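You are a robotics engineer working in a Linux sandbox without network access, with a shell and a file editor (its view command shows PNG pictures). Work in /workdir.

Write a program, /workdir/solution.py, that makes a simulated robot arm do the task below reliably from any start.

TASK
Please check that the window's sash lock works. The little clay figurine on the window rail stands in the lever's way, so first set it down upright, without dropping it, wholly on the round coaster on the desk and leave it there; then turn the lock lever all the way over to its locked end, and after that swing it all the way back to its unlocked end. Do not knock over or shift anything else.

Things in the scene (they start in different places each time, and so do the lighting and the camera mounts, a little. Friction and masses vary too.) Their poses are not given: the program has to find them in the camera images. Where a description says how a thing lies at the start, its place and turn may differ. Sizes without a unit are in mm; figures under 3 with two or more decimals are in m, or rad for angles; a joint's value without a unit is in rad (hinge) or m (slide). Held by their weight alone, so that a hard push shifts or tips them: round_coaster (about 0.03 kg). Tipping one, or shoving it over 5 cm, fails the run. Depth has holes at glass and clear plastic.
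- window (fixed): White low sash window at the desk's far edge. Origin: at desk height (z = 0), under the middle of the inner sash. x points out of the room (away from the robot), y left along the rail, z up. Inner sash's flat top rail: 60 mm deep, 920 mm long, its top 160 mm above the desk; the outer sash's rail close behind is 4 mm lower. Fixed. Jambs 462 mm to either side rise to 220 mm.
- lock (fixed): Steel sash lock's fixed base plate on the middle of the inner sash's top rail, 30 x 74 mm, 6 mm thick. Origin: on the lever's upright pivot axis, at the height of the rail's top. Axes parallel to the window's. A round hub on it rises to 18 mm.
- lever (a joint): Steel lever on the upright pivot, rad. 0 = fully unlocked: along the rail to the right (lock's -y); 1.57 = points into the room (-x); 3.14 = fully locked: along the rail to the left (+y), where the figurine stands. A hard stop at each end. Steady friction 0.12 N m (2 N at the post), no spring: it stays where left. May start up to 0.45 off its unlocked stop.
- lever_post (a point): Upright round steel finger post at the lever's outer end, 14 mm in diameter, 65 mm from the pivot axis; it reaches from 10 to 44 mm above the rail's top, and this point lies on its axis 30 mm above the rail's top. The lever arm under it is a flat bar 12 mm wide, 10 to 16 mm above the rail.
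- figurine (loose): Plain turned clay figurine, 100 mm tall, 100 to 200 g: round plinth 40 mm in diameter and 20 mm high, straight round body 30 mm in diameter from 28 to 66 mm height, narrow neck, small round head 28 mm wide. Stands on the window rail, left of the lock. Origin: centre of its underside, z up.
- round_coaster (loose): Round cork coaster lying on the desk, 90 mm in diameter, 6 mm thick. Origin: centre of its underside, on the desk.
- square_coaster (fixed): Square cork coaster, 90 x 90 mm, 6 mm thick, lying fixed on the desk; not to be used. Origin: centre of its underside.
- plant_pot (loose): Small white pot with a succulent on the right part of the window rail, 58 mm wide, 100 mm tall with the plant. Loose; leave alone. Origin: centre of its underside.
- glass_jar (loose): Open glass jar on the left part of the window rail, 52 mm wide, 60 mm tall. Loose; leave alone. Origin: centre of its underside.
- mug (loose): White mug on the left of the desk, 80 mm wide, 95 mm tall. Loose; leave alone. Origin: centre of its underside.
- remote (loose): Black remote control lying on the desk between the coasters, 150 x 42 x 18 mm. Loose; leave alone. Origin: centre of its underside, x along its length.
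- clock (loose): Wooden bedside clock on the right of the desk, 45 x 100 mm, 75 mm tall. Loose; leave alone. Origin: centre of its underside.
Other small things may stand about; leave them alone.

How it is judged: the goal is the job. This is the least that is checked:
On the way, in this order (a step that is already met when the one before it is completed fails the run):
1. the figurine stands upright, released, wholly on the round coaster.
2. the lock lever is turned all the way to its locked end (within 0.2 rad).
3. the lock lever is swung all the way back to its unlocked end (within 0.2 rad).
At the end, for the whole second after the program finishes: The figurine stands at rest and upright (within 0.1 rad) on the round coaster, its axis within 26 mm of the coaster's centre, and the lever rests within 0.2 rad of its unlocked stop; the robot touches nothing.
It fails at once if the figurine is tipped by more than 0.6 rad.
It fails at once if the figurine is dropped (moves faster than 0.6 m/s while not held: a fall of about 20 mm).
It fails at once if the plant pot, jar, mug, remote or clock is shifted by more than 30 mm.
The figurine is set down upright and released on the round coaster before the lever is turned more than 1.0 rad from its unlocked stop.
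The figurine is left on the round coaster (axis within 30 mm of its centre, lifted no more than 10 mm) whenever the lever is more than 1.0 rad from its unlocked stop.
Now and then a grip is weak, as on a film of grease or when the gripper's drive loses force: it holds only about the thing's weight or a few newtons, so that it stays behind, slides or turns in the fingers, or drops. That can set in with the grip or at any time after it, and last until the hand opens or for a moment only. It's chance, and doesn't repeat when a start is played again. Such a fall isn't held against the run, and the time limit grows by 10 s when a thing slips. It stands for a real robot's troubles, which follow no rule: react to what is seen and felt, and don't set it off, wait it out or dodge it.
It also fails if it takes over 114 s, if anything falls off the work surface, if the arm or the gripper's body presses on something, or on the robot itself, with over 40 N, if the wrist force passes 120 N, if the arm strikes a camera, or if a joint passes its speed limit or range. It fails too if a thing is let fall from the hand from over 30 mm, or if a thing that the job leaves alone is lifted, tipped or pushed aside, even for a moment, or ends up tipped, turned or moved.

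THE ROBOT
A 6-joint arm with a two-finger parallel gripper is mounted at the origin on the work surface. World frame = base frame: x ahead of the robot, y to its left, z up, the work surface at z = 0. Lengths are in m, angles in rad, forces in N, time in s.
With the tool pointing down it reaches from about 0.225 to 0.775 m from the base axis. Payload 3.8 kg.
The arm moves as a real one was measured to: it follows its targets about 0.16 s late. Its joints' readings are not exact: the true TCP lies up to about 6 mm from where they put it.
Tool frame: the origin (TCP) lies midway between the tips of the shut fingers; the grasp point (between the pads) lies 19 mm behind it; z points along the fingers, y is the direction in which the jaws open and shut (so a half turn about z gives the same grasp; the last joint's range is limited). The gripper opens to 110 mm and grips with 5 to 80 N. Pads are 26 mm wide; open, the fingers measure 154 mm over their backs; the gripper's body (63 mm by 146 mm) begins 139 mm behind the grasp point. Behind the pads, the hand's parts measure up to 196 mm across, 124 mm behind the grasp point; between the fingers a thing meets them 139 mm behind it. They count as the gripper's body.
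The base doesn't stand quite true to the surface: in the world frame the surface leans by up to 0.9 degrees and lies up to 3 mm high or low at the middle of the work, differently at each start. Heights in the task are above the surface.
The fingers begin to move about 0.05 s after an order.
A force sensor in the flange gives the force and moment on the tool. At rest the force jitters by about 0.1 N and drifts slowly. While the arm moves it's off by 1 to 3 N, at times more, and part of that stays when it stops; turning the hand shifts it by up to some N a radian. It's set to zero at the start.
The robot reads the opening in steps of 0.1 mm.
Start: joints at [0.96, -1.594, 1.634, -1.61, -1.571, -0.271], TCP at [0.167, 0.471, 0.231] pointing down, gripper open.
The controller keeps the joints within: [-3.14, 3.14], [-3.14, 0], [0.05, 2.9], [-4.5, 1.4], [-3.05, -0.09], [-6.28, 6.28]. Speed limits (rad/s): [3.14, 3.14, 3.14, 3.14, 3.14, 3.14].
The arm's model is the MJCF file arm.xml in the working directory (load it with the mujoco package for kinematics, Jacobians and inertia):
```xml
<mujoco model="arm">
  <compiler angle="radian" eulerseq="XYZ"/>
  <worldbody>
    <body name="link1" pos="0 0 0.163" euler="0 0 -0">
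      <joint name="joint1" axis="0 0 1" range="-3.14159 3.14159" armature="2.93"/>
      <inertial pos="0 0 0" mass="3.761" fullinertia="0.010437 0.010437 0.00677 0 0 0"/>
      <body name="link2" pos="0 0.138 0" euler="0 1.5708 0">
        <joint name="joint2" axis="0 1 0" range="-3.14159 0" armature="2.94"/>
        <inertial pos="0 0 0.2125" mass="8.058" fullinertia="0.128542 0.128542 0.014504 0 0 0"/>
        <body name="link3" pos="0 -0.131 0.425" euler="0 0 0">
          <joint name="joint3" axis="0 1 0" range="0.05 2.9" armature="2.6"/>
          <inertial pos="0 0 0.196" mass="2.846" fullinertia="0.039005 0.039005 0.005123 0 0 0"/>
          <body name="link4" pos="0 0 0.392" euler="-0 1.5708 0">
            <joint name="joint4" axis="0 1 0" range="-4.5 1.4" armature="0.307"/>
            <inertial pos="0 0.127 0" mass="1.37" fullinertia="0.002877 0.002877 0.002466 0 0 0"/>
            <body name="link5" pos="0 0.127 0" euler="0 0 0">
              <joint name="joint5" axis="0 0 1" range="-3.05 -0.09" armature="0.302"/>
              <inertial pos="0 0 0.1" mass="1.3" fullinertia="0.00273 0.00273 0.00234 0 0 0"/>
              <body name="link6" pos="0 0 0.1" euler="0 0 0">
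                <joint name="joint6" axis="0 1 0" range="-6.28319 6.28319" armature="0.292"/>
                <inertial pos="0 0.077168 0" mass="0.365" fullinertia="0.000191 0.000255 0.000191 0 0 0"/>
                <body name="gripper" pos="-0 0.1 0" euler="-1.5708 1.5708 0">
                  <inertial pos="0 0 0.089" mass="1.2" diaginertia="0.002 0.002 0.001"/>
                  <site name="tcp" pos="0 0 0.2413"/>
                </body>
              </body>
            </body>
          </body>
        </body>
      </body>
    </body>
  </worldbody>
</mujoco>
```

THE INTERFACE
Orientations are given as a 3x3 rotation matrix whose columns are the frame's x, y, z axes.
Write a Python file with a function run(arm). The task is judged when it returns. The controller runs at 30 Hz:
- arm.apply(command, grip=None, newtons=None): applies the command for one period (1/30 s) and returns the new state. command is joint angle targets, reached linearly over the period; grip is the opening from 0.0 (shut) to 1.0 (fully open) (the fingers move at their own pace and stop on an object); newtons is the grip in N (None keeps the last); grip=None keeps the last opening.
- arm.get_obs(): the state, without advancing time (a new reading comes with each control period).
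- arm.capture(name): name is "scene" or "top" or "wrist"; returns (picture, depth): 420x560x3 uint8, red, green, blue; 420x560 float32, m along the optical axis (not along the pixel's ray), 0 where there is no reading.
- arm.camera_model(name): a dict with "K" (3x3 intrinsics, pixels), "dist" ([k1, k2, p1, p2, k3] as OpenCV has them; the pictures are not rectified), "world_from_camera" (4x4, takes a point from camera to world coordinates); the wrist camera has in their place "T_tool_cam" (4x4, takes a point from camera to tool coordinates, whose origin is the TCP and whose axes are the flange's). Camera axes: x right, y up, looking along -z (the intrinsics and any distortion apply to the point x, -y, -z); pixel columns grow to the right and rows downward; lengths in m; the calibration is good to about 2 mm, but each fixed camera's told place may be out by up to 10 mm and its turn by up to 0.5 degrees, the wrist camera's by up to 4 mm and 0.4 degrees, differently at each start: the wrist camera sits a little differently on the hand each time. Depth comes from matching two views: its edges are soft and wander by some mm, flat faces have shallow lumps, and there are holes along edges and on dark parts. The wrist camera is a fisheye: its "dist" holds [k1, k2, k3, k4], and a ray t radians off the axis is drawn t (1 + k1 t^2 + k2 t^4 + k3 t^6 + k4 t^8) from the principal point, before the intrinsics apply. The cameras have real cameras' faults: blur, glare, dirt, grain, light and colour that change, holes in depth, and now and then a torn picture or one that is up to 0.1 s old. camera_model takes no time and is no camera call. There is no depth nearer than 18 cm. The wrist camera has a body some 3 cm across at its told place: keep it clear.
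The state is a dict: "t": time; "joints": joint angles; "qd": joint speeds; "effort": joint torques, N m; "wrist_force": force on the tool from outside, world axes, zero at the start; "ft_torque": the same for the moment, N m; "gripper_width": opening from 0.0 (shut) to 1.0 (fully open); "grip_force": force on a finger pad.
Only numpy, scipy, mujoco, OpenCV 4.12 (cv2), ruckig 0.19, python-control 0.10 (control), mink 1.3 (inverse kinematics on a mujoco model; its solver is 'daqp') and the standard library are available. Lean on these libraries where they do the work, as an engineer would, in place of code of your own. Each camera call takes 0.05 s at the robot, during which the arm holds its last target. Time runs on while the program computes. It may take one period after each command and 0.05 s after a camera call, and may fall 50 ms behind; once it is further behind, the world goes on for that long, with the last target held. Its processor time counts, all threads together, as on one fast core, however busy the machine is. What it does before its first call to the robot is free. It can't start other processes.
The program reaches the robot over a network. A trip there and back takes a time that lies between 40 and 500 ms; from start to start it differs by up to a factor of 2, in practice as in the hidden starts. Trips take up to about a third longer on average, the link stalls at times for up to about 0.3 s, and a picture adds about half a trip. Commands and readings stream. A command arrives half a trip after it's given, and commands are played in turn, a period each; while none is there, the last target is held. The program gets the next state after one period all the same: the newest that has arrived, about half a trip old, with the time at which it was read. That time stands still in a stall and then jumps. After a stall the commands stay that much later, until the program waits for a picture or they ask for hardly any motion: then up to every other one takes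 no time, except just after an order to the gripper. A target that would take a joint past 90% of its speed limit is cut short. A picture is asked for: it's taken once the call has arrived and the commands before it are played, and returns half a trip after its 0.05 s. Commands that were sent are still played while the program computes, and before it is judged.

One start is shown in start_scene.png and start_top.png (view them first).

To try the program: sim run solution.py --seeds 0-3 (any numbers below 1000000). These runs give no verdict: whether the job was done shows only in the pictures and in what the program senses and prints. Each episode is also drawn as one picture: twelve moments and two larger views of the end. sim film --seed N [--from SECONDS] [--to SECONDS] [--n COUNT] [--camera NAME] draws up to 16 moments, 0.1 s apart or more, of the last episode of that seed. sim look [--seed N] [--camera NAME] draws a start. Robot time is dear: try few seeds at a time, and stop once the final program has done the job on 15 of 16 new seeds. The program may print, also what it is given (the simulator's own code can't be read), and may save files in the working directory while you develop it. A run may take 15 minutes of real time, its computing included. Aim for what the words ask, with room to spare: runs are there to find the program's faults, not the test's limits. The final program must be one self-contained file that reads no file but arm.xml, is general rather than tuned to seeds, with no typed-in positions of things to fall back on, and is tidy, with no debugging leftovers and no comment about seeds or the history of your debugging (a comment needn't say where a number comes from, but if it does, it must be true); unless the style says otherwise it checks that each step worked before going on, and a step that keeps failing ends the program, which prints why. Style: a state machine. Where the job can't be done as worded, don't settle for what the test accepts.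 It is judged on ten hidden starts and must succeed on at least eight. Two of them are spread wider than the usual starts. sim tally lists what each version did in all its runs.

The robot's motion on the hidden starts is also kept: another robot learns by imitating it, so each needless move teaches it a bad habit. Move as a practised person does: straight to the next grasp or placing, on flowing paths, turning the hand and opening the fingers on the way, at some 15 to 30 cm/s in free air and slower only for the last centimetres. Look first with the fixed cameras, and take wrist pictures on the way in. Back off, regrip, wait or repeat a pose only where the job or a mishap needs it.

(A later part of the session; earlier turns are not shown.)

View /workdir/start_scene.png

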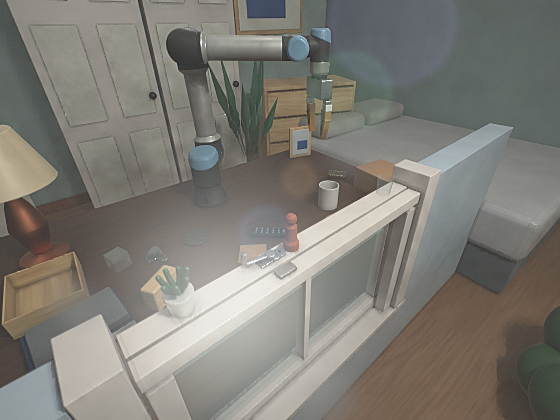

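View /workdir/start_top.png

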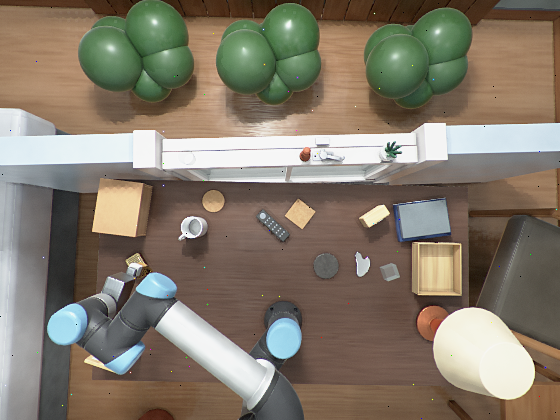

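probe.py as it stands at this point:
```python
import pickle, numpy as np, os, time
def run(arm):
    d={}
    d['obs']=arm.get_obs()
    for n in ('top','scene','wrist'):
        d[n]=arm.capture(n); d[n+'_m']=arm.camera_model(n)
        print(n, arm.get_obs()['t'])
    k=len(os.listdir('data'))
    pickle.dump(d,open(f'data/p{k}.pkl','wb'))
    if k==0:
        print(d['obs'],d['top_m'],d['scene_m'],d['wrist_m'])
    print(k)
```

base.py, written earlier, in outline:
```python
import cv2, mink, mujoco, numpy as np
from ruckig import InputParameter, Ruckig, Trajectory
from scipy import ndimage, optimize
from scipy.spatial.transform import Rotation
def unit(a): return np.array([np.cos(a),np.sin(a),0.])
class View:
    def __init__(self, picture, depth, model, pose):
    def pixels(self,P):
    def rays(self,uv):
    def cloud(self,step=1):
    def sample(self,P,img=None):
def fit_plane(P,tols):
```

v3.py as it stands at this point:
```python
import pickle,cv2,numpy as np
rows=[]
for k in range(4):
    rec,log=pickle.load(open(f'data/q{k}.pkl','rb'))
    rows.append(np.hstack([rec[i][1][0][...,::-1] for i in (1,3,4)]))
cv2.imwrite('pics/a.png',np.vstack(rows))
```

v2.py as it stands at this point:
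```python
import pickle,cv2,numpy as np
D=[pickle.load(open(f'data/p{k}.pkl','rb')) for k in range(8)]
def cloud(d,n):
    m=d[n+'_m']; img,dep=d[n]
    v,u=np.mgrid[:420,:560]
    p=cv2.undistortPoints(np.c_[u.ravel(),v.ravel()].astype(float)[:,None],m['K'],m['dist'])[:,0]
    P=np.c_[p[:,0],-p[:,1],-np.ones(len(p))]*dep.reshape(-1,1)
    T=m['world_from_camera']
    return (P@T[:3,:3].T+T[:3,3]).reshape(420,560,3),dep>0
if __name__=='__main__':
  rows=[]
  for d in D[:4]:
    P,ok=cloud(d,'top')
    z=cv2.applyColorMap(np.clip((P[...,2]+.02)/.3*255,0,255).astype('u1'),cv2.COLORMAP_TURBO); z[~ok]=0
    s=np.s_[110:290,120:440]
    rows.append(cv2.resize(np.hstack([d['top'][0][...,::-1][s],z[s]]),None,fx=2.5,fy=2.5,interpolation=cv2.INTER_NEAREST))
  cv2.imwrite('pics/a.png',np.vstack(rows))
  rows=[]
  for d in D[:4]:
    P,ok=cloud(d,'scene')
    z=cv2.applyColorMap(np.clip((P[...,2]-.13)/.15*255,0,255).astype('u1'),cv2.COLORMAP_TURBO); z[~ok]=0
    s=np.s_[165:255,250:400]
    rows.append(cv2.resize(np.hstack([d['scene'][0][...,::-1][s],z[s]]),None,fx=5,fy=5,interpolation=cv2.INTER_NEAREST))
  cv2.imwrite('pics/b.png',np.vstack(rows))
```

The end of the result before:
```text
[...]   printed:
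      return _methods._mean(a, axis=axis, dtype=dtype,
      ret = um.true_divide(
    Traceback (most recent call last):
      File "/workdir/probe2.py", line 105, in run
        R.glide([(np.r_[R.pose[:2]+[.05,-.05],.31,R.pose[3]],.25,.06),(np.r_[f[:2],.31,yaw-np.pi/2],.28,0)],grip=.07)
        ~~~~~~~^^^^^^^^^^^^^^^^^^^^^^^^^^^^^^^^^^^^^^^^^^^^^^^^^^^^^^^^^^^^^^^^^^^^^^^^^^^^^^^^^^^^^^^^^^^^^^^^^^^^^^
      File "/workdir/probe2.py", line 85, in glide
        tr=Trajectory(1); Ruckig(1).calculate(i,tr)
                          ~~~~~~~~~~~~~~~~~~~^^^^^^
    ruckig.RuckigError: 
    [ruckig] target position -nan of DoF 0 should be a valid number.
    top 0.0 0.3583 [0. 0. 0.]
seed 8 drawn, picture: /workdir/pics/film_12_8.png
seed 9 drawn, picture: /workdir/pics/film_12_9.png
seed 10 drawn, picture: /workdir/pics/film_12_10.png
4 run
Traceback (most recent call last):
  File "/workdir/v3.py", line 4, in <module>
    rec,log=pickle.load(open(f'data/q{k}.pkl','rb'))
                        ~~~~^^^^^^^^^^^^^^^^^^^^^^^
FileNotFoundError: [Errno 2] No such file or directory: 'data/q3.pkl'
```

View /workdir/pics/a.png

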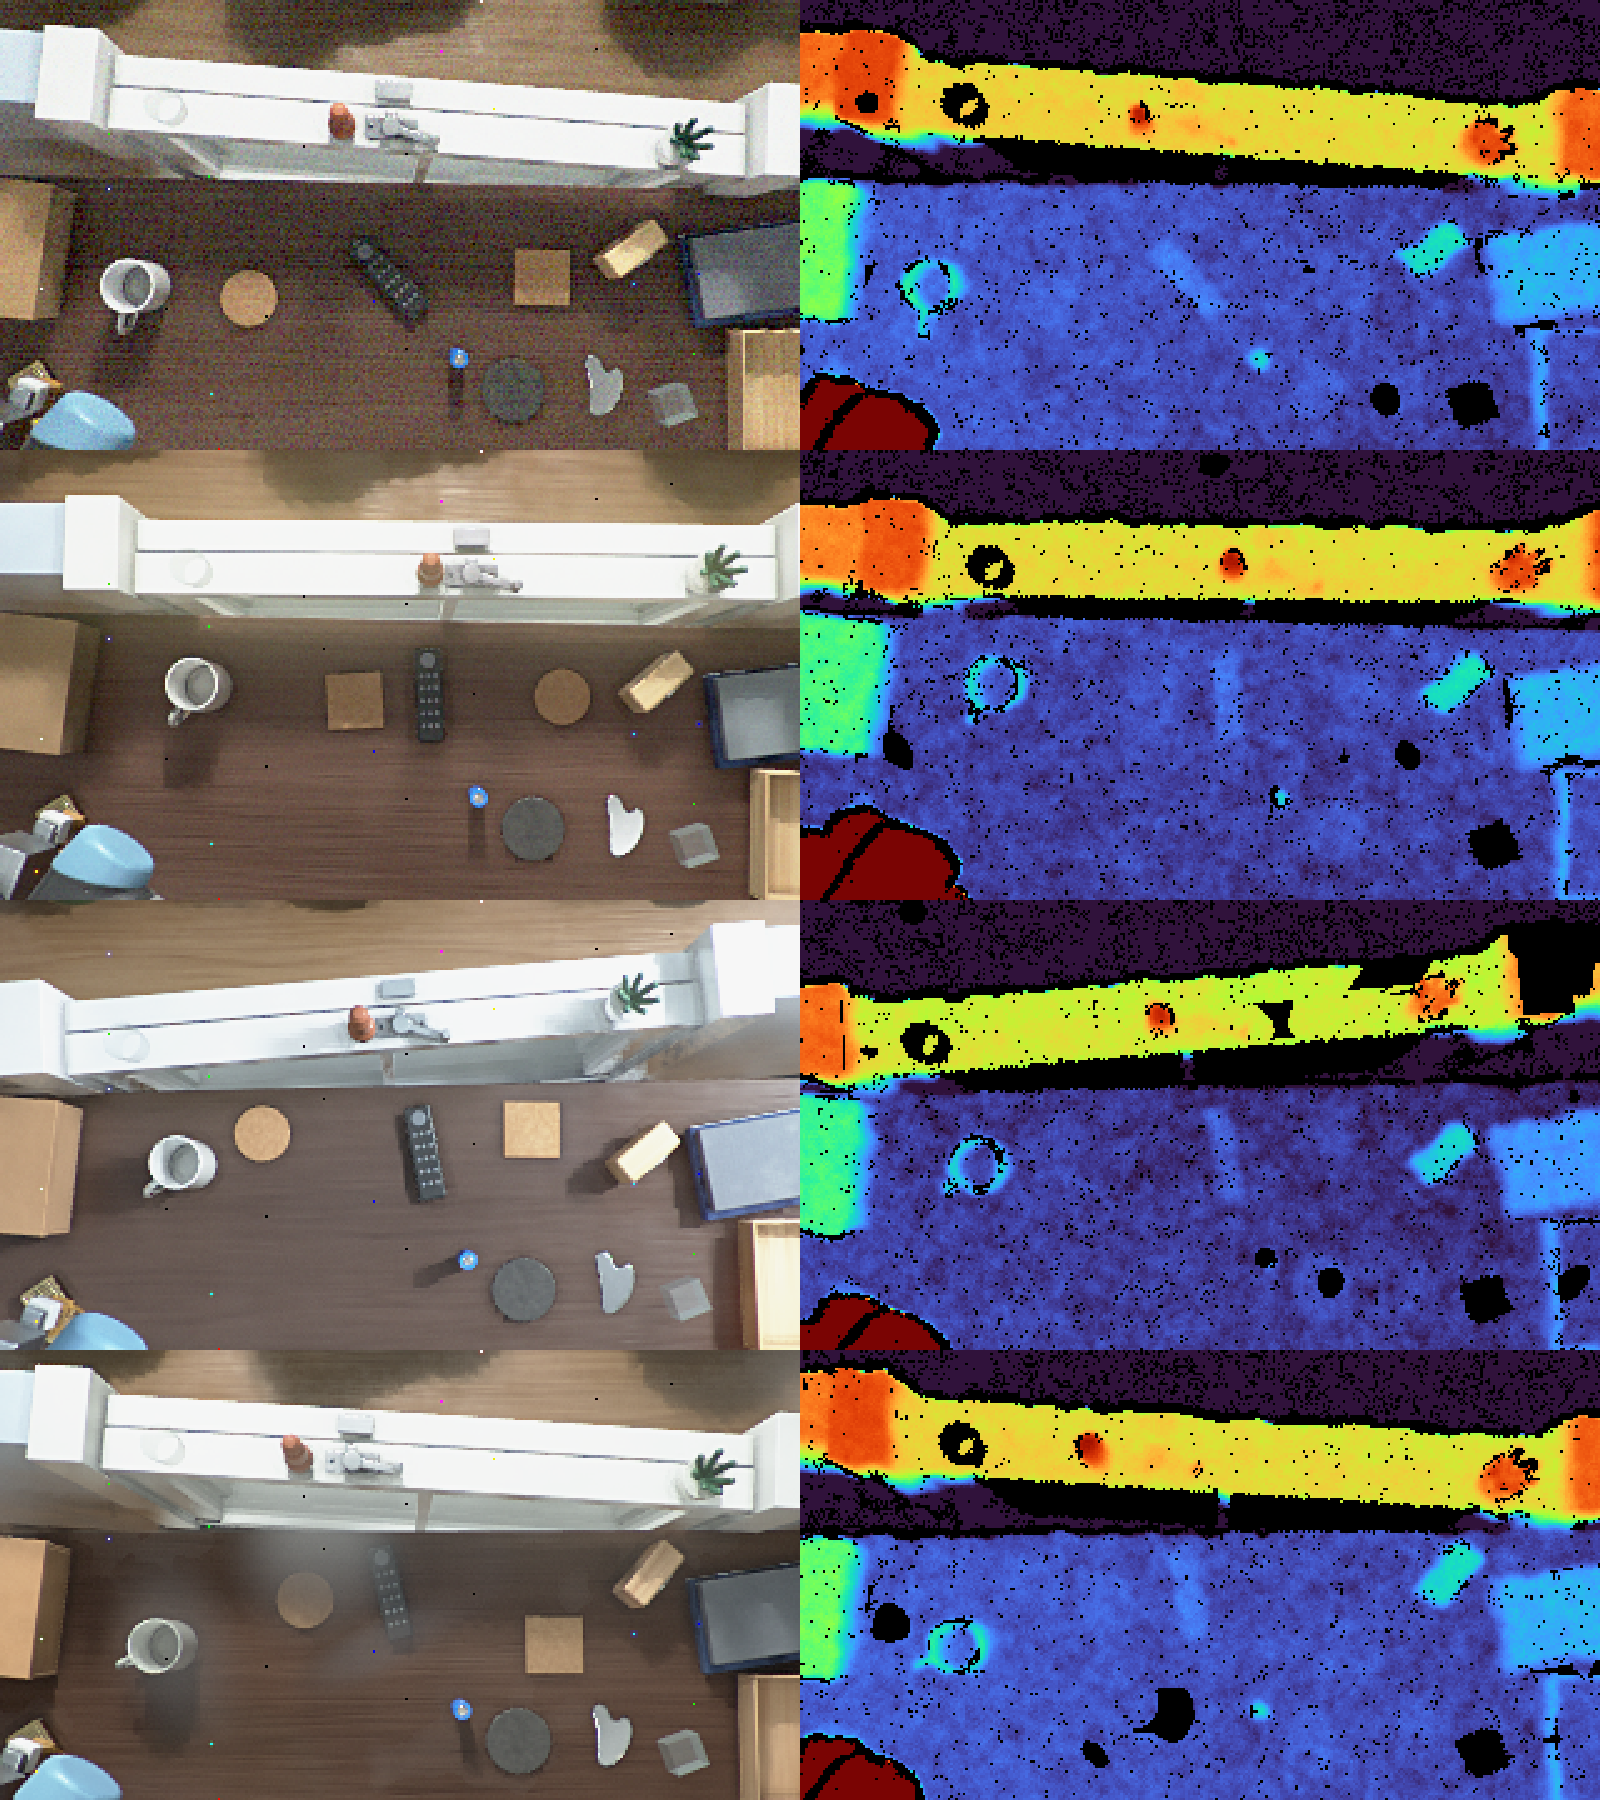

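```bash
cd /workdir; sed -i 's/range(4)/range(3)/' v3.py; python v3.py; sim run probe.py --seeds 11 | tail -3; ls data; python - <<'E'
import pickle,cv2,numpy as np,glob
from base import *
d=pickle.load(open('data/p11.pkl','rb'))
z=cv2.applyColorMap(np.clip((1.32-d['top'][1])/.3*255,0,255).astype('u1'),cv2.COLORMAP_TURBO); z[d['top'][1]==0]=0
rows=[cv2.resize(np.hstack([d['top'][0][110:290,120:440,::-1],z[110:290,120:440]]),(1600,450),interpolation=0)]
for k in range(3):
    rec,log=pickle.load(open(f'data/q{k}.pkl','rb'));r=[]
    for i in (1,3):
        n,im,m,T,_=rec[i]; v=View(*im,m,T)
        vv,u=np.mgrid[:420,:560]; P=(v.eye+v.rays(np.c_[u.ravel(),vv.ravel()])*im[1].reshape(-1,1)).reshape(420,560,3)
        z=cv2.applyColorMap(np.clip((P[...,2]-.14)/.08*255,0,255).astype('u1'),cv2.COLORMAP_TURBO); z[im[1]==0]=0
        s=np.s_[180:300,240:320] if i==1 else np.s_[120:240,240:320]
        r+=[im[0][...,::-1][s],z[s]]
    rows.append(cv2.resize(np.hstack(r),None,fx=5,fy=5,interpolation=0))
cv2.imwrite('pics/b.png',np.vstack(rows))
E
```

View /workdir/pics/a.png

View /workdir/pics/b.png

```text
    wrist 1.3833
    11
1 run
p0.pkl
p1.pkl
p11.pkl
p2.pkl
p3.pkl
p4.pkl
p5.pkl
p6.pkl
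p7.pkl
q0.pkl
q1.pkl
q2.pkl
```

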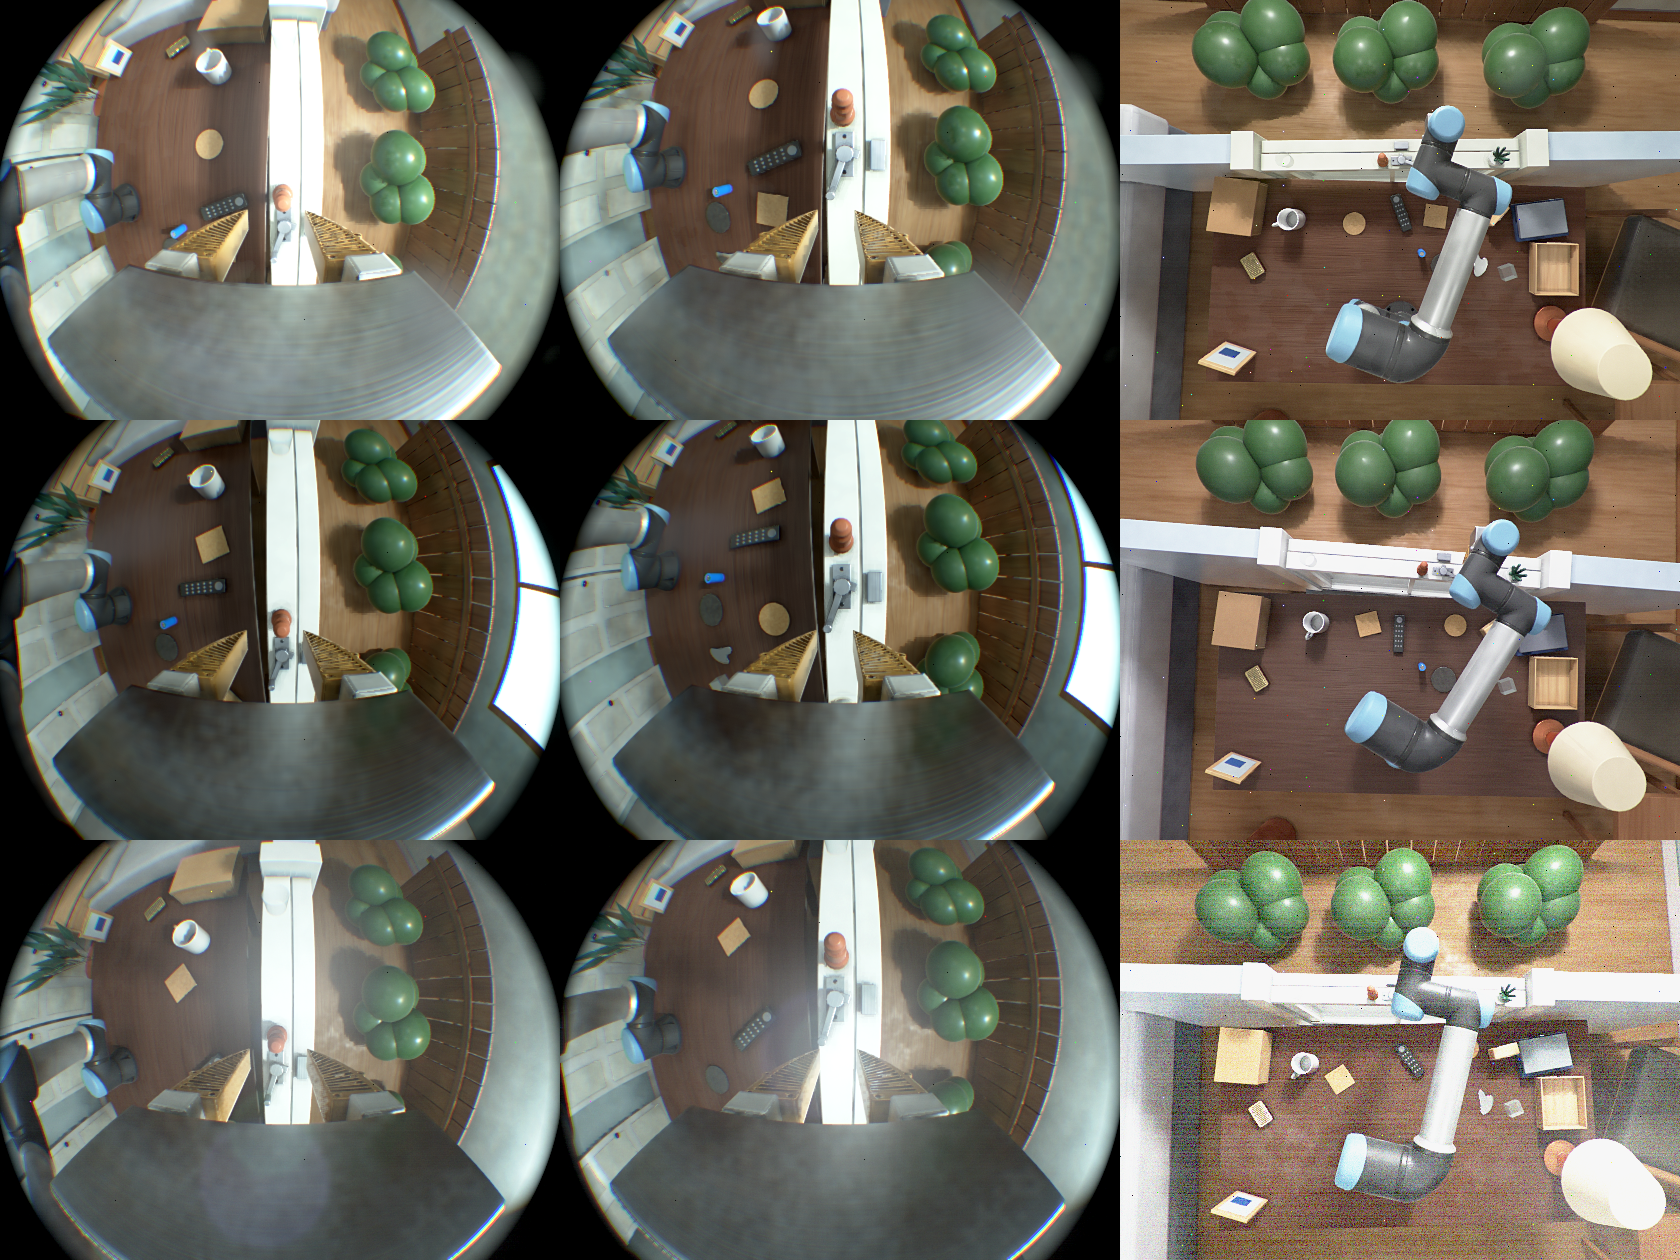

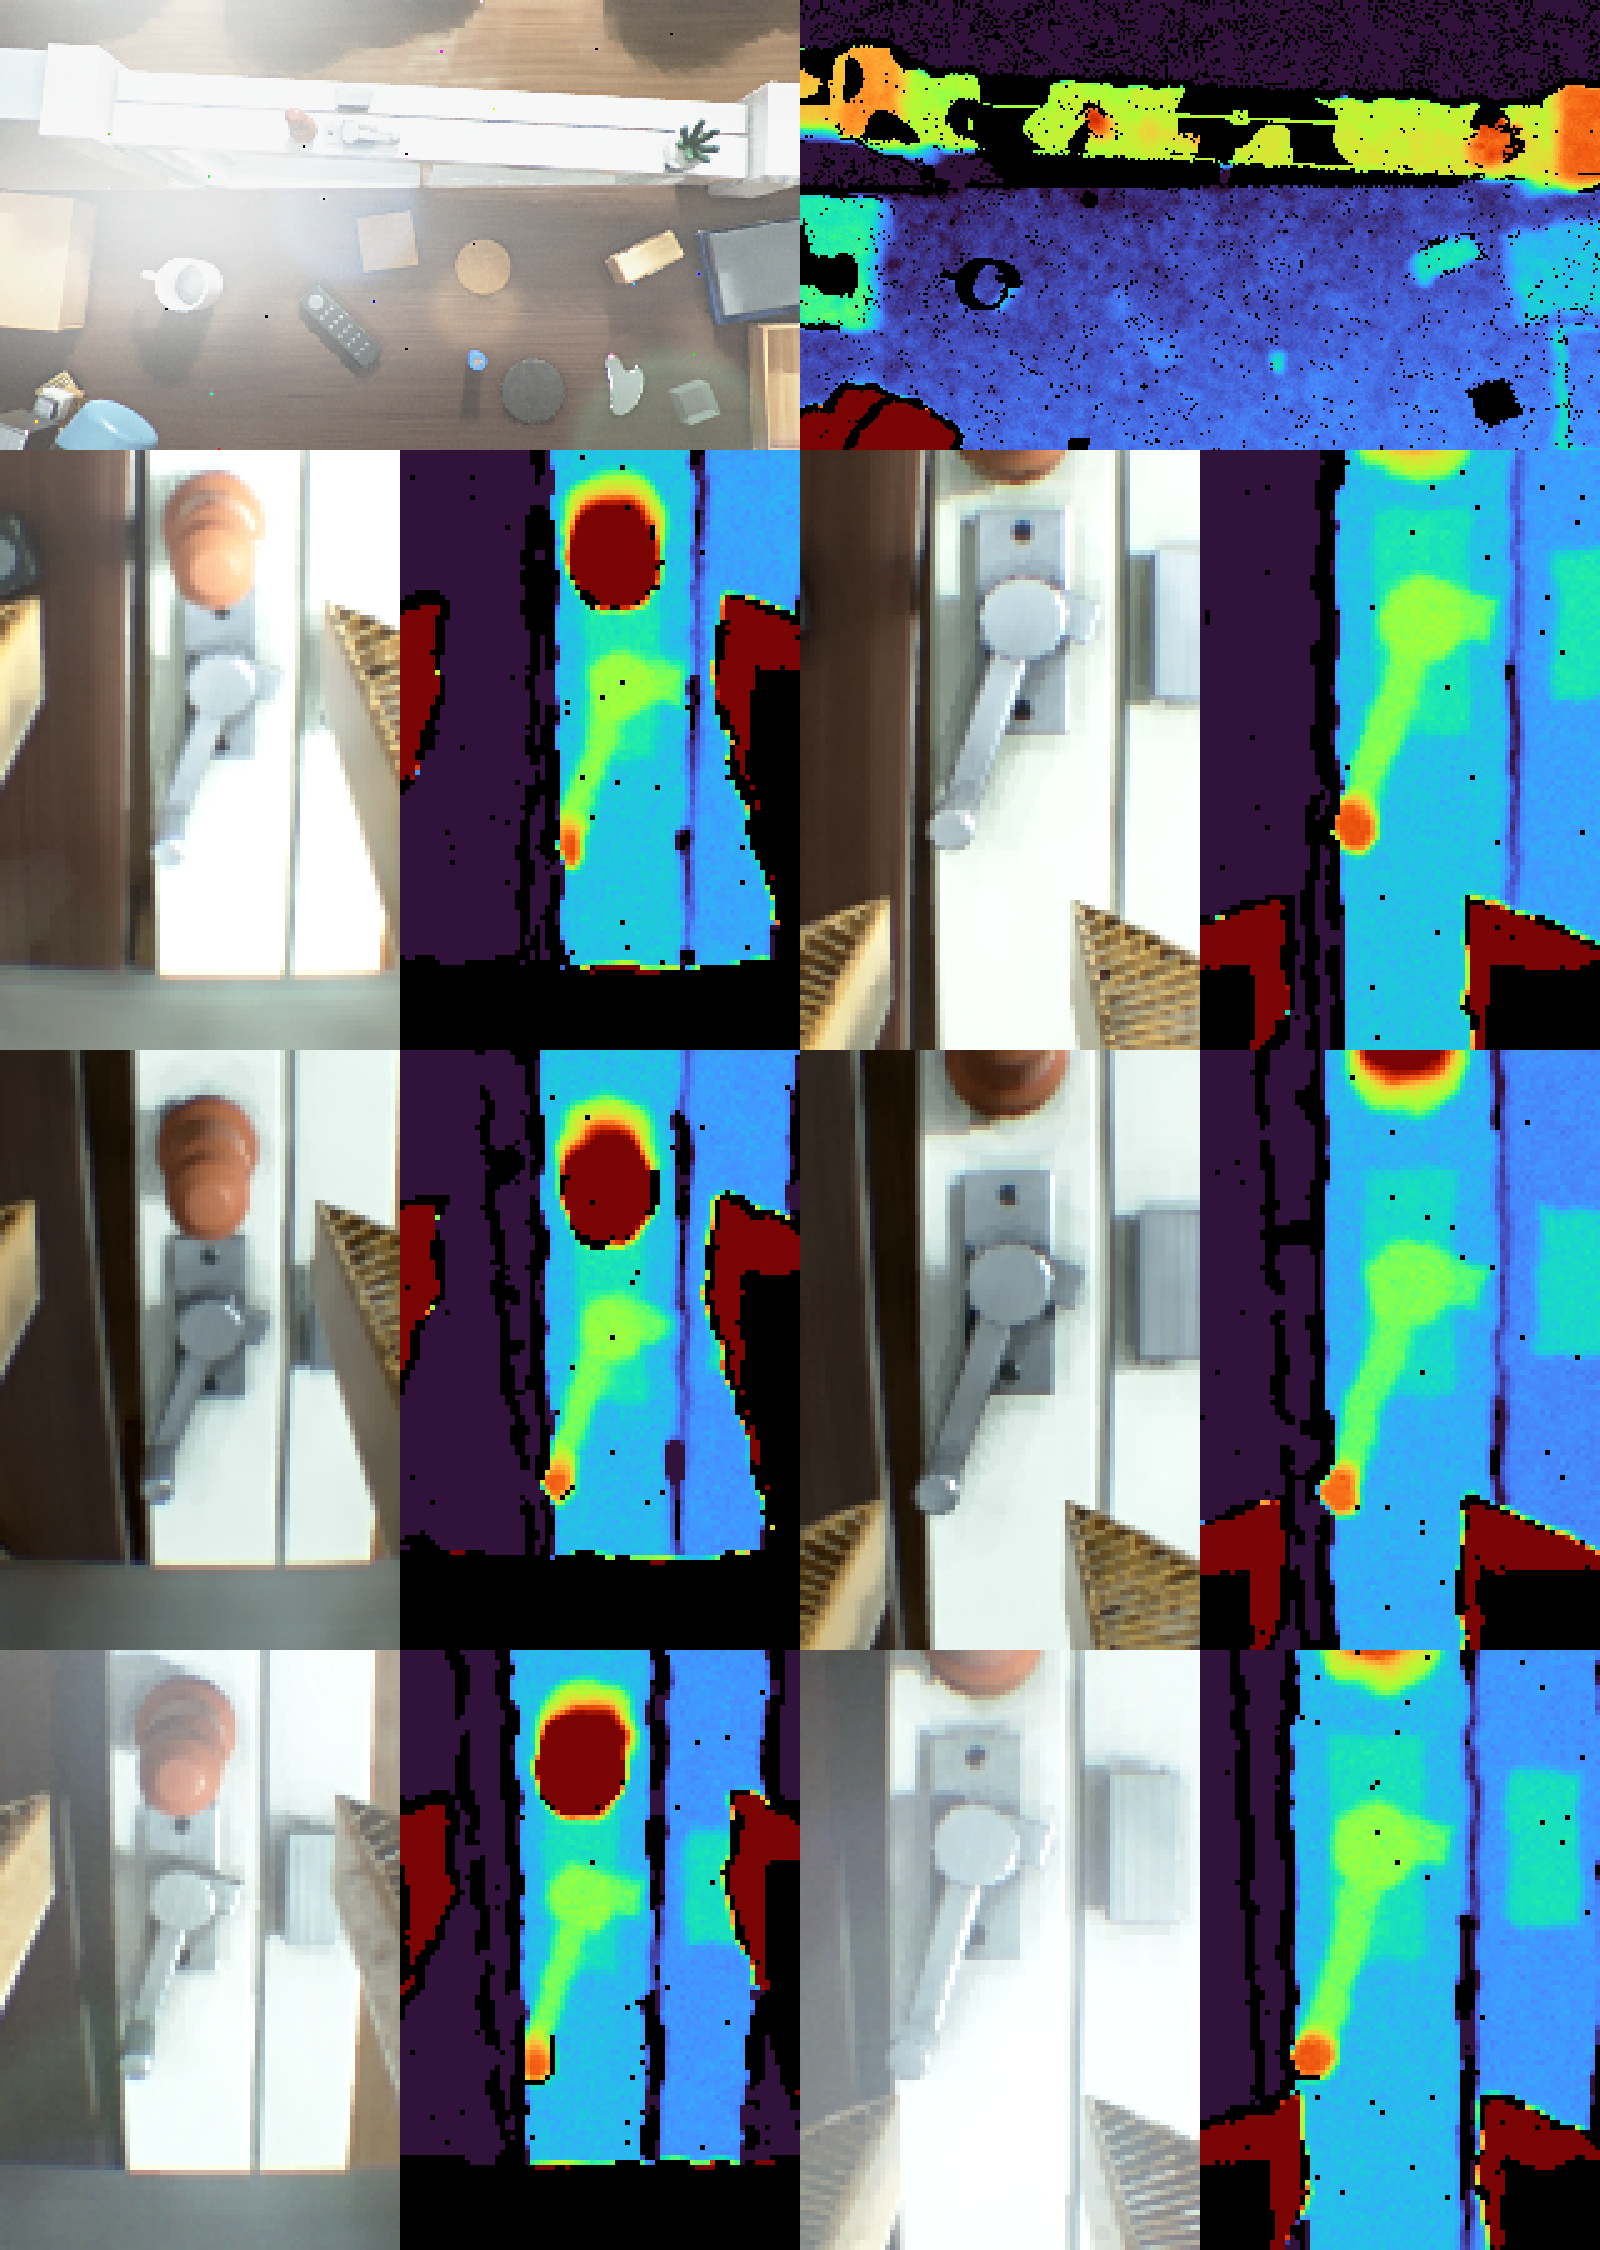

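```bash
cd /workdir; cat > solution.py <<'E'
"""Move the figurine to the round coaster, then lock and unlock the sash lock.

The fixed cameras give a rough layout, a wrist picture on the way in to each
grasp or placing makes it exact, and the wrist force tells when the figurine
has landed and when the lever has met a stop.  Units are m, rad, N and s.
A hand pose is (x, y, z, yaw) of the TCP with the tool pointing down; yaw is
the heading of the tool's x axis.
"""
from dataclasses import dataclass

import cv2
import mink
import mujoco
import numpy as np
from ruckig import InputParameter, Ruckig, Trajectory
from scipy import ndimage, optimize, spatial, stats

cv2.setNumThreads(1)

DT = 1 / 30
FULL_OPENING = 0.110
UP = np.array([0.0, 0.0, 1.0])

# The things.
RAIL_HEIGHT, RAIL_DEPTH = 0.160, 0.060
COASTER_RADIUS, COASTER_THICKNESS = 0.045, 0.006
FIGURINE_HEIGHT, PLINTH_RADIUS, BODY_WIDTH = 0.100, 0.020, 0.030
HEAD_HEIGHT, HEAD_RADIUS = 0.086, 0.014
LEVER_LENGTH, POST_WIDTH, POST_HEIGHT = 0.065, 0.014, 0.044

# The handling.
FAST, NEAR, CREEP = 0.28, 0.12, 0.008
FIGURINE_OPENING, RELEASE_OPENING, POST_OPENING = 0.066, 0.054, 0.042
FIGURINE_GRIP, POST_GRIP = 20.0, 8.0
BODY_GRASP = 0.029          # TCP above the figurine's underside
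POST_GRASP = 0.022          # TCP above the rail


class Failure(Exception):
    """The job cannot go on; the message says why."""


def unit(angle):
    return np.array([np.cos(angle), np.sin(angle), 0.0])


def wrap(angle):
    return (angle + np.pi) % (2 * np.pi) - np.pi


def grid(u, v):
    return np.stack(np.meshgrid(u, v, indexing="ij"), axis=-1)


# ---------------------------------------------------------------- perception

class View:
    """A colour and depth picture, and the place in the world it was taken from."""

    def __init__(self, picture, depth, model, world_from_camera):
        self.rgb = cv2.medianBlur(picture, 3).astype(np.float32)
        self.K, self.dist = np.asarray(model["K"]), np.asarray(model["dist"])
        self.fisheye = "T_tool_cam" in model
        self.axes = world_from_camera[:3, :3] * [1, -1, -1]
        self.eye = world_from_camera[:3, 3]
        self.depth = depth

    def pixels(self, points):
        local = (points - self.eye) @ self.axes
        x, y = np.moveaxis(local[..., :2] / np.maximum(local[..., 2:], 1e-3), -1, 0)
        r2, k = x * x + y * y + 1e-12, self.dist
        if self.fisheye:
            t = np.arctan(np.sqrt(r2))
            scale = t * np.polyval([*k[::-1], 1], t * t) / np.sqrt(r2)
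        else:
            scale = np.polyval([k[4], k[1], k[0], 1], r2)
        return (x * scale * self.K[0, 0] + self.K[0, 2],
                y * scale * self.K[1, 1] + self.K[1, 2])

    def colours(self, points):
        """The colours seen towards a 2-D array of world points."""
        u, v = self.pixels(points)
        return cv2.remap(self.rgb, u.astype(np.float32), v.astype(np.float32), cv2.INTER_LINEAR)

    def cloud(self, stride=1, centre=None, radius=None):
        """World points and their colours, optionally only those round a centre."""
        wanted = np.zeros(self.depth.shape, bool)
        rows = columns = slice(None, None, stride)
        if centre is not None:
            corners = np.array(np.meshgrid(*[[-1, 0, 1]] * 3)).reshape(3, -1).T
            columns, rows = (slice(max(int(p.min()), 0), max(int(p.max()), 0), stride)
                             for p in self.pixels(centre + radius * corners))
        wanted[rows, columns] = True
        v, u = np.nonzero(wanted & (self.depth > 0))
        if len(u) == 0:
            return np.zeros((0, 3)), np.zeros((0, 3))
        undistort = cv2.fisheye.undistortPoints if self.fisheye else cv2.undistortPoints
        rays = undistort(np.c_[u, v].astype(float)[:, None], self.K, self.dist)[:, 0]
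        points = self.eye + (np.c_[rays, np.ones(len(u))] * self.depth[v, u, None]) @ self.axes.T
        keep = slice(None) if centre is None else np.abs(points - centre).max(axis=1) < radius
        return points[keep], self.rgb[v, u][keep]


class Plane:
    """A nearly level plane, fitted with ever tighter bands round it."""

    def __init__(self, points, bands):
        rows = np.c_[points[:, :2], np.ones(len(points))]
        self.coefficients = np.array([0, 0, np.median(points[:, 2])])
        for band in bands:
            near = np.abs(self.height(points)) < band
            self.coefficients = np.linalg.lstsq(rows[near], points[near, 2], rcond=None)[0]

    def height(self, points):
        return points[..., 2] - points[..., :2] @ self.coefficients[:2] - self.coefficients[2]

    def at(self, xy, height=0.0):
        z = xy[..., :2] @ self.coefficients[:2] + self.coefficients[2] + height
        return np.concatenate([xy[..., :2], z[..., None]], axis=-1)


@dataclass
class Rail:
    """The inner sash's top: a point on its middle line and the heading out of the room."""
    origin: np.ndarray
    yaw: float

    @property
    def axes(self):
        return np.array([unit(self.yaw), unit(self.yaw + np.pi / 2), UP])

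    def local(self, points):
        return (points - self.origin) @ self.axes.T

    def world(self, points):
        return self.origin + points @ self.axes


@dataclass
class Lock:
    """The pivot on the rail's top, the window's heading and the lever's angle."""
    pivot: np.ndarray
    yaw: float
    angle: float

    def heading(self, angle):
        return self.yaw - np.pi / 2 - angle

    def hand(self, angle, height):
        """The hand pose over the post, the jaws closing along the post's path."""
        heading = self.heading(angle)
        return np.r_[self.pivot + LEVER_LENGTH * unit(heading) + height * UP, heading]


@dataclass
class Figurine:
    """The centre of its underside and the direction of its axis."""
    base: np.ndarray
    axis: np.ndarray

    @property
    def tilt(self):
        return np.arccos(np.clip(self.axis[2], -1, 1))


def find_desk(points):
    low = points[(np.abs(points[:, 2]) < 0.04) & (points[:, 0] > 0)
                 & (np.hypot(points[:, 0], points[:, 1]) < 0.7)]
    return Plane(low, (0.02, 0.012, 0.008)) if len(low) > 300 else None


def find_rail(points, desk):
    """The long strip that the two sashes' rails make at their height above the desk."""
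    level = points[(np.abs(desk.height(points) - RAIL_HEIGHT) < 0.015)
                   & (points[:, 0] > 0.3) & (np.abs(points[:, 1]) < 0.4)]
    if len(level) < 200:
        return None
    width, strips = 0.095, []
    for yaw in np.arange(-0.5, 0.5, 0.005):
        across = np.sort(level @ unit(yaw))
        counts = np.searchsorted(across, across + width) - np.arange(len(across))
        strips.append((counts.max(), yaw, across[counts.argmax()]))
    count, yaw, edge = max(strips)
    if count < 0.6 * len(level):
        return None
    return Rail(desk.at((edge + RAIL_DEPTH / 2 - 0.005) * unit(yaw), RAIL_HEIGHT), yaw)


def spot_figurine(view, rail):
    """Where on the rail a fixed camera sees a narrow, upright, clay-red thing."""
    step = 0.003
    places = grid(np.arange(-0.03, 0.03, step), np.arange(-0.45, 0.45, step))
    places = rail.world(np.pad(places, [(0, 0), (0, 0), (0, 1)]))
    rgb = np.array([view.colours(places + h * UP) for h in (0.012, 0.035, 0.06, HEAD_HEIGHT)])
    red = ndimage.uniform_filter(rgb[..., 0] - rgb[..., 1], (1, 7, 7))
    beside = np.maximum(np.roll(red, 14, axis=2), np.roll(red, -14, axis=2))
    score = (red - beside).mean(axis=0)
    best = np.unravel_index(score.argmax(), score.shape)
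    return places[best] if score[best] > 6 else None


def find_coaster(view, desk, xs, ys, share=0.75):
    """The centre of a cork disc whose rim shows over the given share of its length."""
    step = xs[1] - xs[0]
    places = desk.at(grid(xs, ys), COASTER_THICKNESS)
    rgb = ndimage.gaussian_filter(view.colours(places), (0.002 / step, 0.002 / step, 0))
    light, warmth = rgb[..., 0] + rgb[..., 1], rgb[..., 0] - rgb[..., 2]

    def shifted(image, offset):
        shift = np.float32([[1, 0, -offset[1] / step], [0, 1, -offset[0] / step]])
        return cv2.warpAffine(image, shift, image.shape[::-1], borderMode=cv2.BORDER_REPLICATE)

    cork = np.float32(light / 4 + warmth)
    rim = np.sort([shifted(cork, (COASTER_RADIUS - 0.006) * unit(a))
                   - shifted(cork, (COASTER_RADIUS + 0.006) * unit(a))
                   for a in np.linspace(0, 2 * np.pi, 24, endpoint=False)], axis=0)
    score = ndimage.gaussian_filter(rim[int(24 * (1 - share))], 0.002 / step)
    best = np.unravel_index(score.argmax(), score.shape)
    return (places[best], score[best])


def refine_rail(view, rail, near):
    """The rail's height and front edge from a wrist picture taken above it."""
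    points, _ = view.cloud(centre=near, radius=0.2)
    local = rail.local(points)
    top = points[(np.abs(local[:, 0]) < 0.018) & (np.abs(local[:, 2]) < 0.025)]
    if len(top) < 200:
        return None
    along = rail.local(top)[:, 1]
    slope, level = stats.siegelslopes(*np.c_[top[:, 2], along][::len(top) // 150].T)
    flat = local[(np.abs(points[:, 2] - level - slope * local[:, 1]) < 0.003)
                 & (np.abs(local[:, 0]) < 0.07)]
    cells = np.floor(flat[:, 1] / 0.012)
    edge = np.array([flat[cells == c][flat[cells == c, 0].argmin()] for c in np.unique(cells)])
    if len(edge) < 8:
        return None
    skew, front = stats.siegelslopes(edge[:, 0], edge[:, 1])
    y = rail.local(near)[1]
    origin = rail.world(np.array([front + skew * y + RAIL_DEPTH / 2, y, 0]))
    origin[2] = level + slope * y
    return Rail(origin, rail.yaw - np.arctan(skew))


def figurine_outline():
    """Closely spaced (radius, height) points on the figurine's outline."""
    head = [(HEAD_RADIUS * np.cos(a), HEAD_HEIGHT + HEAD_RADIUS * np.sin(a))
            for a in np.linspace(-0.9, np.pi / 2, 12)]
    corners = np.array([(0, 0), (PLINTH_RADIUS, 0), (PLINTH_RADIUS, 0.020), (BODY_WIDTH / 2, 0.028),
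                        (BODY_WIDTH / 2, 0.066), (0.009, 0.072), *head])
    length = np.r_[0, np.cumsum(np.linalg.norm(np.diff(corners, axis=0), axis=1))]
    even = np.arange(0, length[-1], 0.0002)
    return np.c_[np.interp(even, length, corners[:, 0]), np.interp(even, length, corners[:, 1])]


OUTLINE = spatial.cKDTree(figurine_outline())


def figurine_distance(points, base, axis):
    height = (points - base) @ axis
    radius = np.linalg.norm(points - base - height[:, None] * axis, axis=1)
    return OUTLINE.query(np.c_[radius, height])[0]


def fit_standing(view, near):
    """The figurine standing upright near a point of the surface that it stands on."""
    points, rgb = view.cloud(centre=near + 0.05 * UP, radius=0.06)
    height = points[:, 2] - near[2]
    points = points[(height > 0.02) & (height < FIGURINE_HEIGHT + 0.008) & (rgb[:, 0] - rgb[:, 1] > 8)]
    head = points[points[:, 2] - near[2] > 0.075]
    if len(head) < 15:
        return None
    start = np.r_[np.median(head[:, :2], axis=0), near[2]]
    points = points[np.linalg.norm((points - start)[:, :2], axis=1) < 0.03]
    fit = optimize.least_squares(lambda p: figurine_distance(points, np.r_[p, near[2]], UP),
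                                 start[:2], loss="soft_l1", f_scale=0.001, diff_step=None, x_scale=0.01)
    return (Figurine(np.r_[fit.x, near[2]], UP), np.median(fit.fun), len(points))


def lock_heights(xy, angle):
    """The lock's height above the rail at points in the lock's frame, edges softened."""
    def inside(distance):
        return np.clip(0.5 - distance / 0.003, 0, 1)

    x, y = xy[..., 0], xy[..., 1]
    along = -x * np.sin(angle) - y * np.cos(angle)
    aside = x * np.cos(angle) - y * np.sin(angle)
    plate = inside(np.maximum(np.abs(x) - 0.015, np.abs(y) - 0.037))
    hub = inside(np.hypot(x, y) - 0.014)
    arm = inside(np.maximum(np.abs(aside) - 0.006, np.abs(along - LEVER_LENGTH / 2) - LEVER_LENGTH / 2))
    post = inside(np.hypot(along - LEVER_LENGTH, aside) - POST_WIDTH / 2)
    return np.max([0.006 * plate, 0.018 * hub, 0.016 * arm, POST_HEIGHT * post], axis=0)


def find_lock(view, rail, near, reach):
    """Fit the lock's shape to the wrist depth, its pivot within reach of a point."""
    points = rail.local(view.cloud(centre=near, radius=reach + 0.08)[0])
    points = points[(points[:, 0] < 0.022) & (points[:, 0] > -0.085)
                    & (points[:, 2] > -0.004) & (points[:, 2] < POST_HEIGHT + 0.005)]
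    tall = points[points[:, 2] > POST_HEIGHT - 0.012, :2]
    if len(tall) < 5:
        return None

    def misfit(p, sample=points):
        return lock_heights(sample[:, :2] - p[:2], p[2]) - sample[:, 2]

    # Each tall point may be the post, and puts the pivot a lever's length from it.
    sample, guesses = points[::len(points) // 600 + 1], []
    middle = rail.local(near)[1]
    for post in np.unique(np.round(tall / 0.004), axis=0) * 0.004:
        for angle in np.arange(-0.1, np.pi + 0.11, 0.05):
            pivot = post + LEVER_LENGTH * np.array([np.sin(angle), np.cos(angle)])
            if abs(pivot[0]) < 0.008 and abs(pivot[1] - middle) < reach:
                guesses.append(np.r_[pivot, angle])
    if not guesses:
        return None
    start = min(guesses, key=lambda p: np.minimum(np.abs(misfit(p, sample)), 0.01).sum())
    fit = optimize.least_squares(misfit, start, loss="cauchy", f_scale=0.003, x_scale=[0.01, 0.01, 0.15])
    raised = lock_heights(points[:, :2] - fit.x[:2], fit.x[2]) > 0.012
    return (Lock(rail.world(np.r_[fit.x[:2], 0]), rail.yaw, fit.x[2]), raised.sum(), np.mean(np.abs(fit.fun[raised]) < 0.005))
E
cat > t2.py <<'E'
from solution import *
import pickle,time,glob
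np.set_printoptions(precision=4,suppress=True)
def top(v,v2):
    t=time.time()
    P,C=v.cloud(2); desk=find_desk(P); rail=find_rail(P,desk); f=spot_figurine(v,rail)
    c=find_coaster(v,desk,np.arange(.15,.7,.003),np.arange(-.55,.55,.003))
    print(round(rail.yaw,3),f,v2 and spot_figurine(v2,rail),c,round(time.time()-t,2))
    return desk,rail,f,c
for k in [*range(8),11]:
    d=pickle.load(open(f'data/p{k}.pkl','rb'))
    top(*[View(*d[n],d[n+'_m'],d[n+'_m']['world_from_camera']) for n in('top','scene')])
for k in range(3):
    rec,log=pickle.load(open(f'data/q{k}.pkl','rb'))
    V=[View(*r[1],r[2],r[3]) for r in rec]
    desk,rail,f,c=top(V[0],None)
    for v in V[1:4]:
        t=time.time()
        r=refine_rail(v,rail,f); F=fit_standing(v,np.r_[f[:2],r.origin[2]]);t1=time.time()
        L=find_lock(v,r,F[0].base-.07*r.axes[1],.04);t2=time.time()
        dk=find_desk(v.cloud(3)[0])
        print('  ',r,F[0].base,F[1:],L,round(t1-t,3),round(t2-t1,3)); print('     ',dk.coefficients,dk.height(r.origin),find_coaster(v,dk,c[0][0]+np.arange(-.1,.1,.0015),c[0][1]+np.arange(-.1,.1,.0015)),c[0]+F[0].base-f)
    for i in (1,3):
        v=View(*rec[i][1],rec[i][2],rec[i][2]['T_tool_cam']); P,C=v.cloud(centre=np.zeros(3),radius=.06)
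        P=P[(P[:,2]<.008)&(abs(P[:,0])<.025)]
        print([ (np.percentile(Q,[3,50,97],axis=0).T*1e3).round(1).tolist() for Q in (P[P[:,1]>0],P[P[:,1]<0])])
E
python t2.py
```

```text
-0.06 [0.6185 0.1041 0.167 ] [0.6123 0.1015 0.167 ] (array([0.369 , 0.26  , 0.0143]), np.float32(74.500046)) 0.17
0.015 [0.6015 0.003  0.1645] [ 0.6136 -0.0028  0.1645] (array([ 0.429 , -0.217 ,  0.0087]), np.float32(38.879265)) 0.1
0.06 [0.6019 0.0812 0.1529] [0.6272 0.0617 0.1529] (array([0.468 , 0.263 , 0.0018]), np.float32(89.0546)) 0.1
-0.08 [0.6437 0.1591 0.1656] [0.623  0.1637 0.1656] (array([ 0.372 , -0.223 ,  0.0108]), np.float32(22.619268)) 0.11
-0.065 [0.6456 0.0301 0.1548] [0.6309 0.0341 0.1548] (array([ 0.423 , -0.271 ,  0.0038]), np.float32(41.279118)) 0.1
-0.015 [0.6197 0.0717 0.1625] [0.6347 0.0685 0.1625] (array([0.432 , 0.206 , 0.0085]), np.float32(51.570972)) 0.1
-0.04 [0.6175 0.0624 0.158 ] [0.6207 0.0652 0.158 ] (array([ 0.402 , -0.241 ,  0.0015]), np.float32(78.272385)) 0.1
-0.04 [0.6249 0.2002 0.1658] [0.6194 0.2124 0.1658] (array([0.459 , 0.221 , 0.0122]), np.float32(40.203674)) 0.1
-0.07 [0.6058 0.1801 0.1607] [0.6167 0.1643 0.1607] (array([ 0.408 , -0.091 ,  0.0067]), np.float32(37.825394)) 0.08
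0.04 [0.6024 0.0751 0.1603] None (array([0.378 , 0.188 , 0.0069]), np.float32(58.868088)) 0.14
   Rail(origin=array([0.6099, 0.0754, 0.162 ]), yaw=np.float64(0.04164977425259954)) [0.6015 0.08   0.162 ] (np.float64(0.0006161441114127001), 396) (Lock(pivot=array([0.6075, 0.0148, 0.162 ]), yaw=np.float64(0.04164977425259954), angle=np.float64(0.32319977395650956)), np.int64(284), np.float64(0.8697183098591549)) 0.073 0.073
      [ 0.0039 -0.0019 -0.0006] 0.16034175691887823 (array([0.3785, 0.196 , 0.0065]), np.float32(73.59249)) [0.3771 0.1929 0.0085]
   Rail(origin=array([0.6085, 0.0754, 0.1621]), yaw=np.float64(0.04068280890359189)) [0.6    0.0812 0.1621] (np.float64(0.0006201101770985295), 369) (Lock(pivot=array([0.6068, 0.0156, 0.1621]), yaw=np.float64(0.04068280890359189), angle=np.float64(0.3466416195826453)), np.int64(295), np.float64(0.8372881355932204)) 0.05 0.074
      [ 0.0045 -0.002  -0.0008] 0.1603965666326467 (array([0.377 , 0.1975, 0.0064]), np.float32(63.228966)) [0.3756 0.194  0.0087]
   Rail(origin=array([0.6085, 0.0754, 0.1612]), yaw=np.float64(0.04033693430127033)) [0.6015 0.0816 0.1612] (np.float64(0.0006955219929980018), 685) (Lock(pivot=array([0.6075, 0.016 , 0.1612]), yaw=np.float64(0.04033693430127033), angle=np.float64(0.3431122802172213)), np.int64(503), np.float64(0.9502982107355865)) 0.091 0.099
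      [ 0.0045 -0.0045 -0.0012] 0.15997610583282681 (array([0.3785, 0.199 , 0.0056]), np.float32(69.619675)) [0.3771 0.1945 0.0077]
[[[-11.7, -9.2, 18.2], [35.9, 37.6, 55.3], [-49.9, -33.9, -5.1]], [[-11.8, -10.2, 13.2], [-53.8, -37.1, -33.3], [-48.5, -33.0, -1.1]]]
[[[-11.7, -10.1, 14.3], [23.5, 27.9, 47.5], [-48.7, -33.3, -3.3]], [[-11.8, -10.4, 13.9], [-46.9, -27.4, -20.7], [-48.4, -33.3, -1.3]]]
-0.055 [ 0.6347 -0.059   0.1575] None (array([ 0.435 , -0.208 ,  0.0042]), np.float32(68.28343)) 0.09
   Rail(origin=array([ 0.6321, -0.0588,  0.1616]), yaw=np.float64(-0.044033711951212806)) [ 0.6277 -0.0589  0.1616] (np.float64(0.0007906366473974727), 405) (Lock(pivot=array([ 0.6256, -0.1327,  0.1616]), yaw=np.float64(-0.044033711951212806), angle=np.float64(0.39091310683769687)), np.int64(275), np.float64(0.8836363636363637)) 0.049 0.082
      [-0.0077  0.0045  0.0071] 0.15957368776962383 (array([ 0.479 , -0.167 ,  0.0087]), np.float32(8.69275)) [ 0.428  -0.2079  0.0082]
   Rail(origin=array([ 0.631 , -0.0588,  0.1613]), yaw=np.float64(-0.050134669673628465)) [ 0.6273 -0.0579  0.1613] (np.float64(0.0007572934430353821), 397) (Lock(pivot=array([ 0.624 , -0.1321,  0.1613]), yaw=np.float64(-0.050134669673628465), angle=np.float64(0.36151248070161696)), np.int64(265), np.float64(0.8452830188679246)) 0.043 0.085
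      [-0.0072  0.0045  0.0069] 0.15925437140157642 (array([ 0.4775, -0.1685,  0.0087]), np.float32(8.391428)) [ 0.4276 -0.2069  0.0079]
   Rail(origin=array([ 0.6312, -0.0588,  0.1595]), yaw=np.float64(-0.04873846132091053)) [ 0.6278 -0.0582  0.1595] (np.float64(0.0006095525916808935), 628) (Lock(pivot=array([ 0.6248, -0.1328,  0.1595]), yaw=np.float64(-0.04873846132091053), angle=np.float64(0.35591599228928134)), np.int64(483), np.float64(0.9130434782608695)) 0.071 0.093
      [-0.0068  0.0028  0.0049] 0.15902044433477233 (array([ 0.437 , -0.209 ,  0.0074]), np.float32(65.69208)) [ 0.4281 -0.2072  0.0061]
[[[-10.7, -8.1, 15.3], [37.2, 39.1, 56.3], [-48.8, -31.1, -1.5]], [[-10.8, -9.3, 16.2], [-53.6, -36.2, -31.0], [-49.2, -33.8, -1.2]]]
[[[-10.7, -9.0, 13.6], [24.6, 28.6, 46.6], [-48.8, -32.7, -1.4]], [[-10.8, -9.6, 17.7], [-47.0, -26.2, -19.1], [-49.0, -33.1, 0.3]]]
-0.055 [0.6434 0.1208 0.1511] None (array([ 0.453 , -0.247 ,  0.0003]), np.float32(72.87619)) 0.08
   Rail(origin=array([0.6405, 0.121 , 0.1601]), yaw=np.float64(-0.035934095228632223)) [0.6388 0.121  0.1601] (np.float64(0.0006760314046591161), 358) (Lock(pivot=array([0.6329, 0.052 , 0.1601]), yaw=np.float64(-0.035934095228632223), angle=np.float64(0.28177154009183875)), np.int64(290), np.float64(0.8758620689655172)) 0.045 0.096
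      [-0.0032  0.      0.002 ] 0.1601221124162794 (array([ 0.41  , -0.1745,  0.0067]), np.float32(3.0782034)) [ 0.4483 -0.2468  0.0093]
   Rail(origin=array([0.6404, 0.121 , 0.1603]), yaw=np.float64(-0.040936242845395)) [0.6383 0.1213 0.1603] (np.float64(0.000598807731395337), 354) (Lock(pivot=array([0.6327, 0.0515, 0.1603]), yaw=np.float64(-0.040936242845395), angle=np.float64(0.30097585968756324)), np.int64(277), np.float64(0.855595667870036)) 0.045 0.06
      [-0.0033  0.0001  0.0019] 0.16051370447969224 (array([ 0.437 , -0.1715,  0.0064]), np.float32(3.3756661)) [ 0.4478 -0.2465  0.0095]
   Rail(origin=array([0.6404, 0.121 , 0.1605]), yaw=np.float64(-0.045968227900479636)) [0.6388 0.1212 0.1605] (np.float64(0.0005940976216216354), 667) (Lock(pivot=array([0.6337, 0.0506, 0.1605]), yaw=np.float64(-0.045968227900479636), angle=np.float64(0.2883701456988467)), np.int64(502), np.float64(0.9342629482071713)) 0.071 0.095
      [-0.0033 -0.0019  0.0024] 0.16042292335936256 (array([ 0.509 , -0.2045,  0.0071]), np.float32(3.31226)) [ 0.4484 -0.2466  0.0096]
[[[-12.6, -10.5, 13.2], [33.0, 34.7, 52.9], [-49.0, -33.5, -5.6]], [[-12.6, -10.6, 13.4], [-55.5, -39.1, -36.0], [-48.1, -33.9, 1.8]]]
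[[[-12.7, -10.4, 13.6], [20.5, 24.3, 47.7], [-48.4, -32.7, -1.1]], [[-12.8, -10.8, 15.3], [-44.6, -28.9, -23.6], [-48.2, -33.1, -2.8]]]
```

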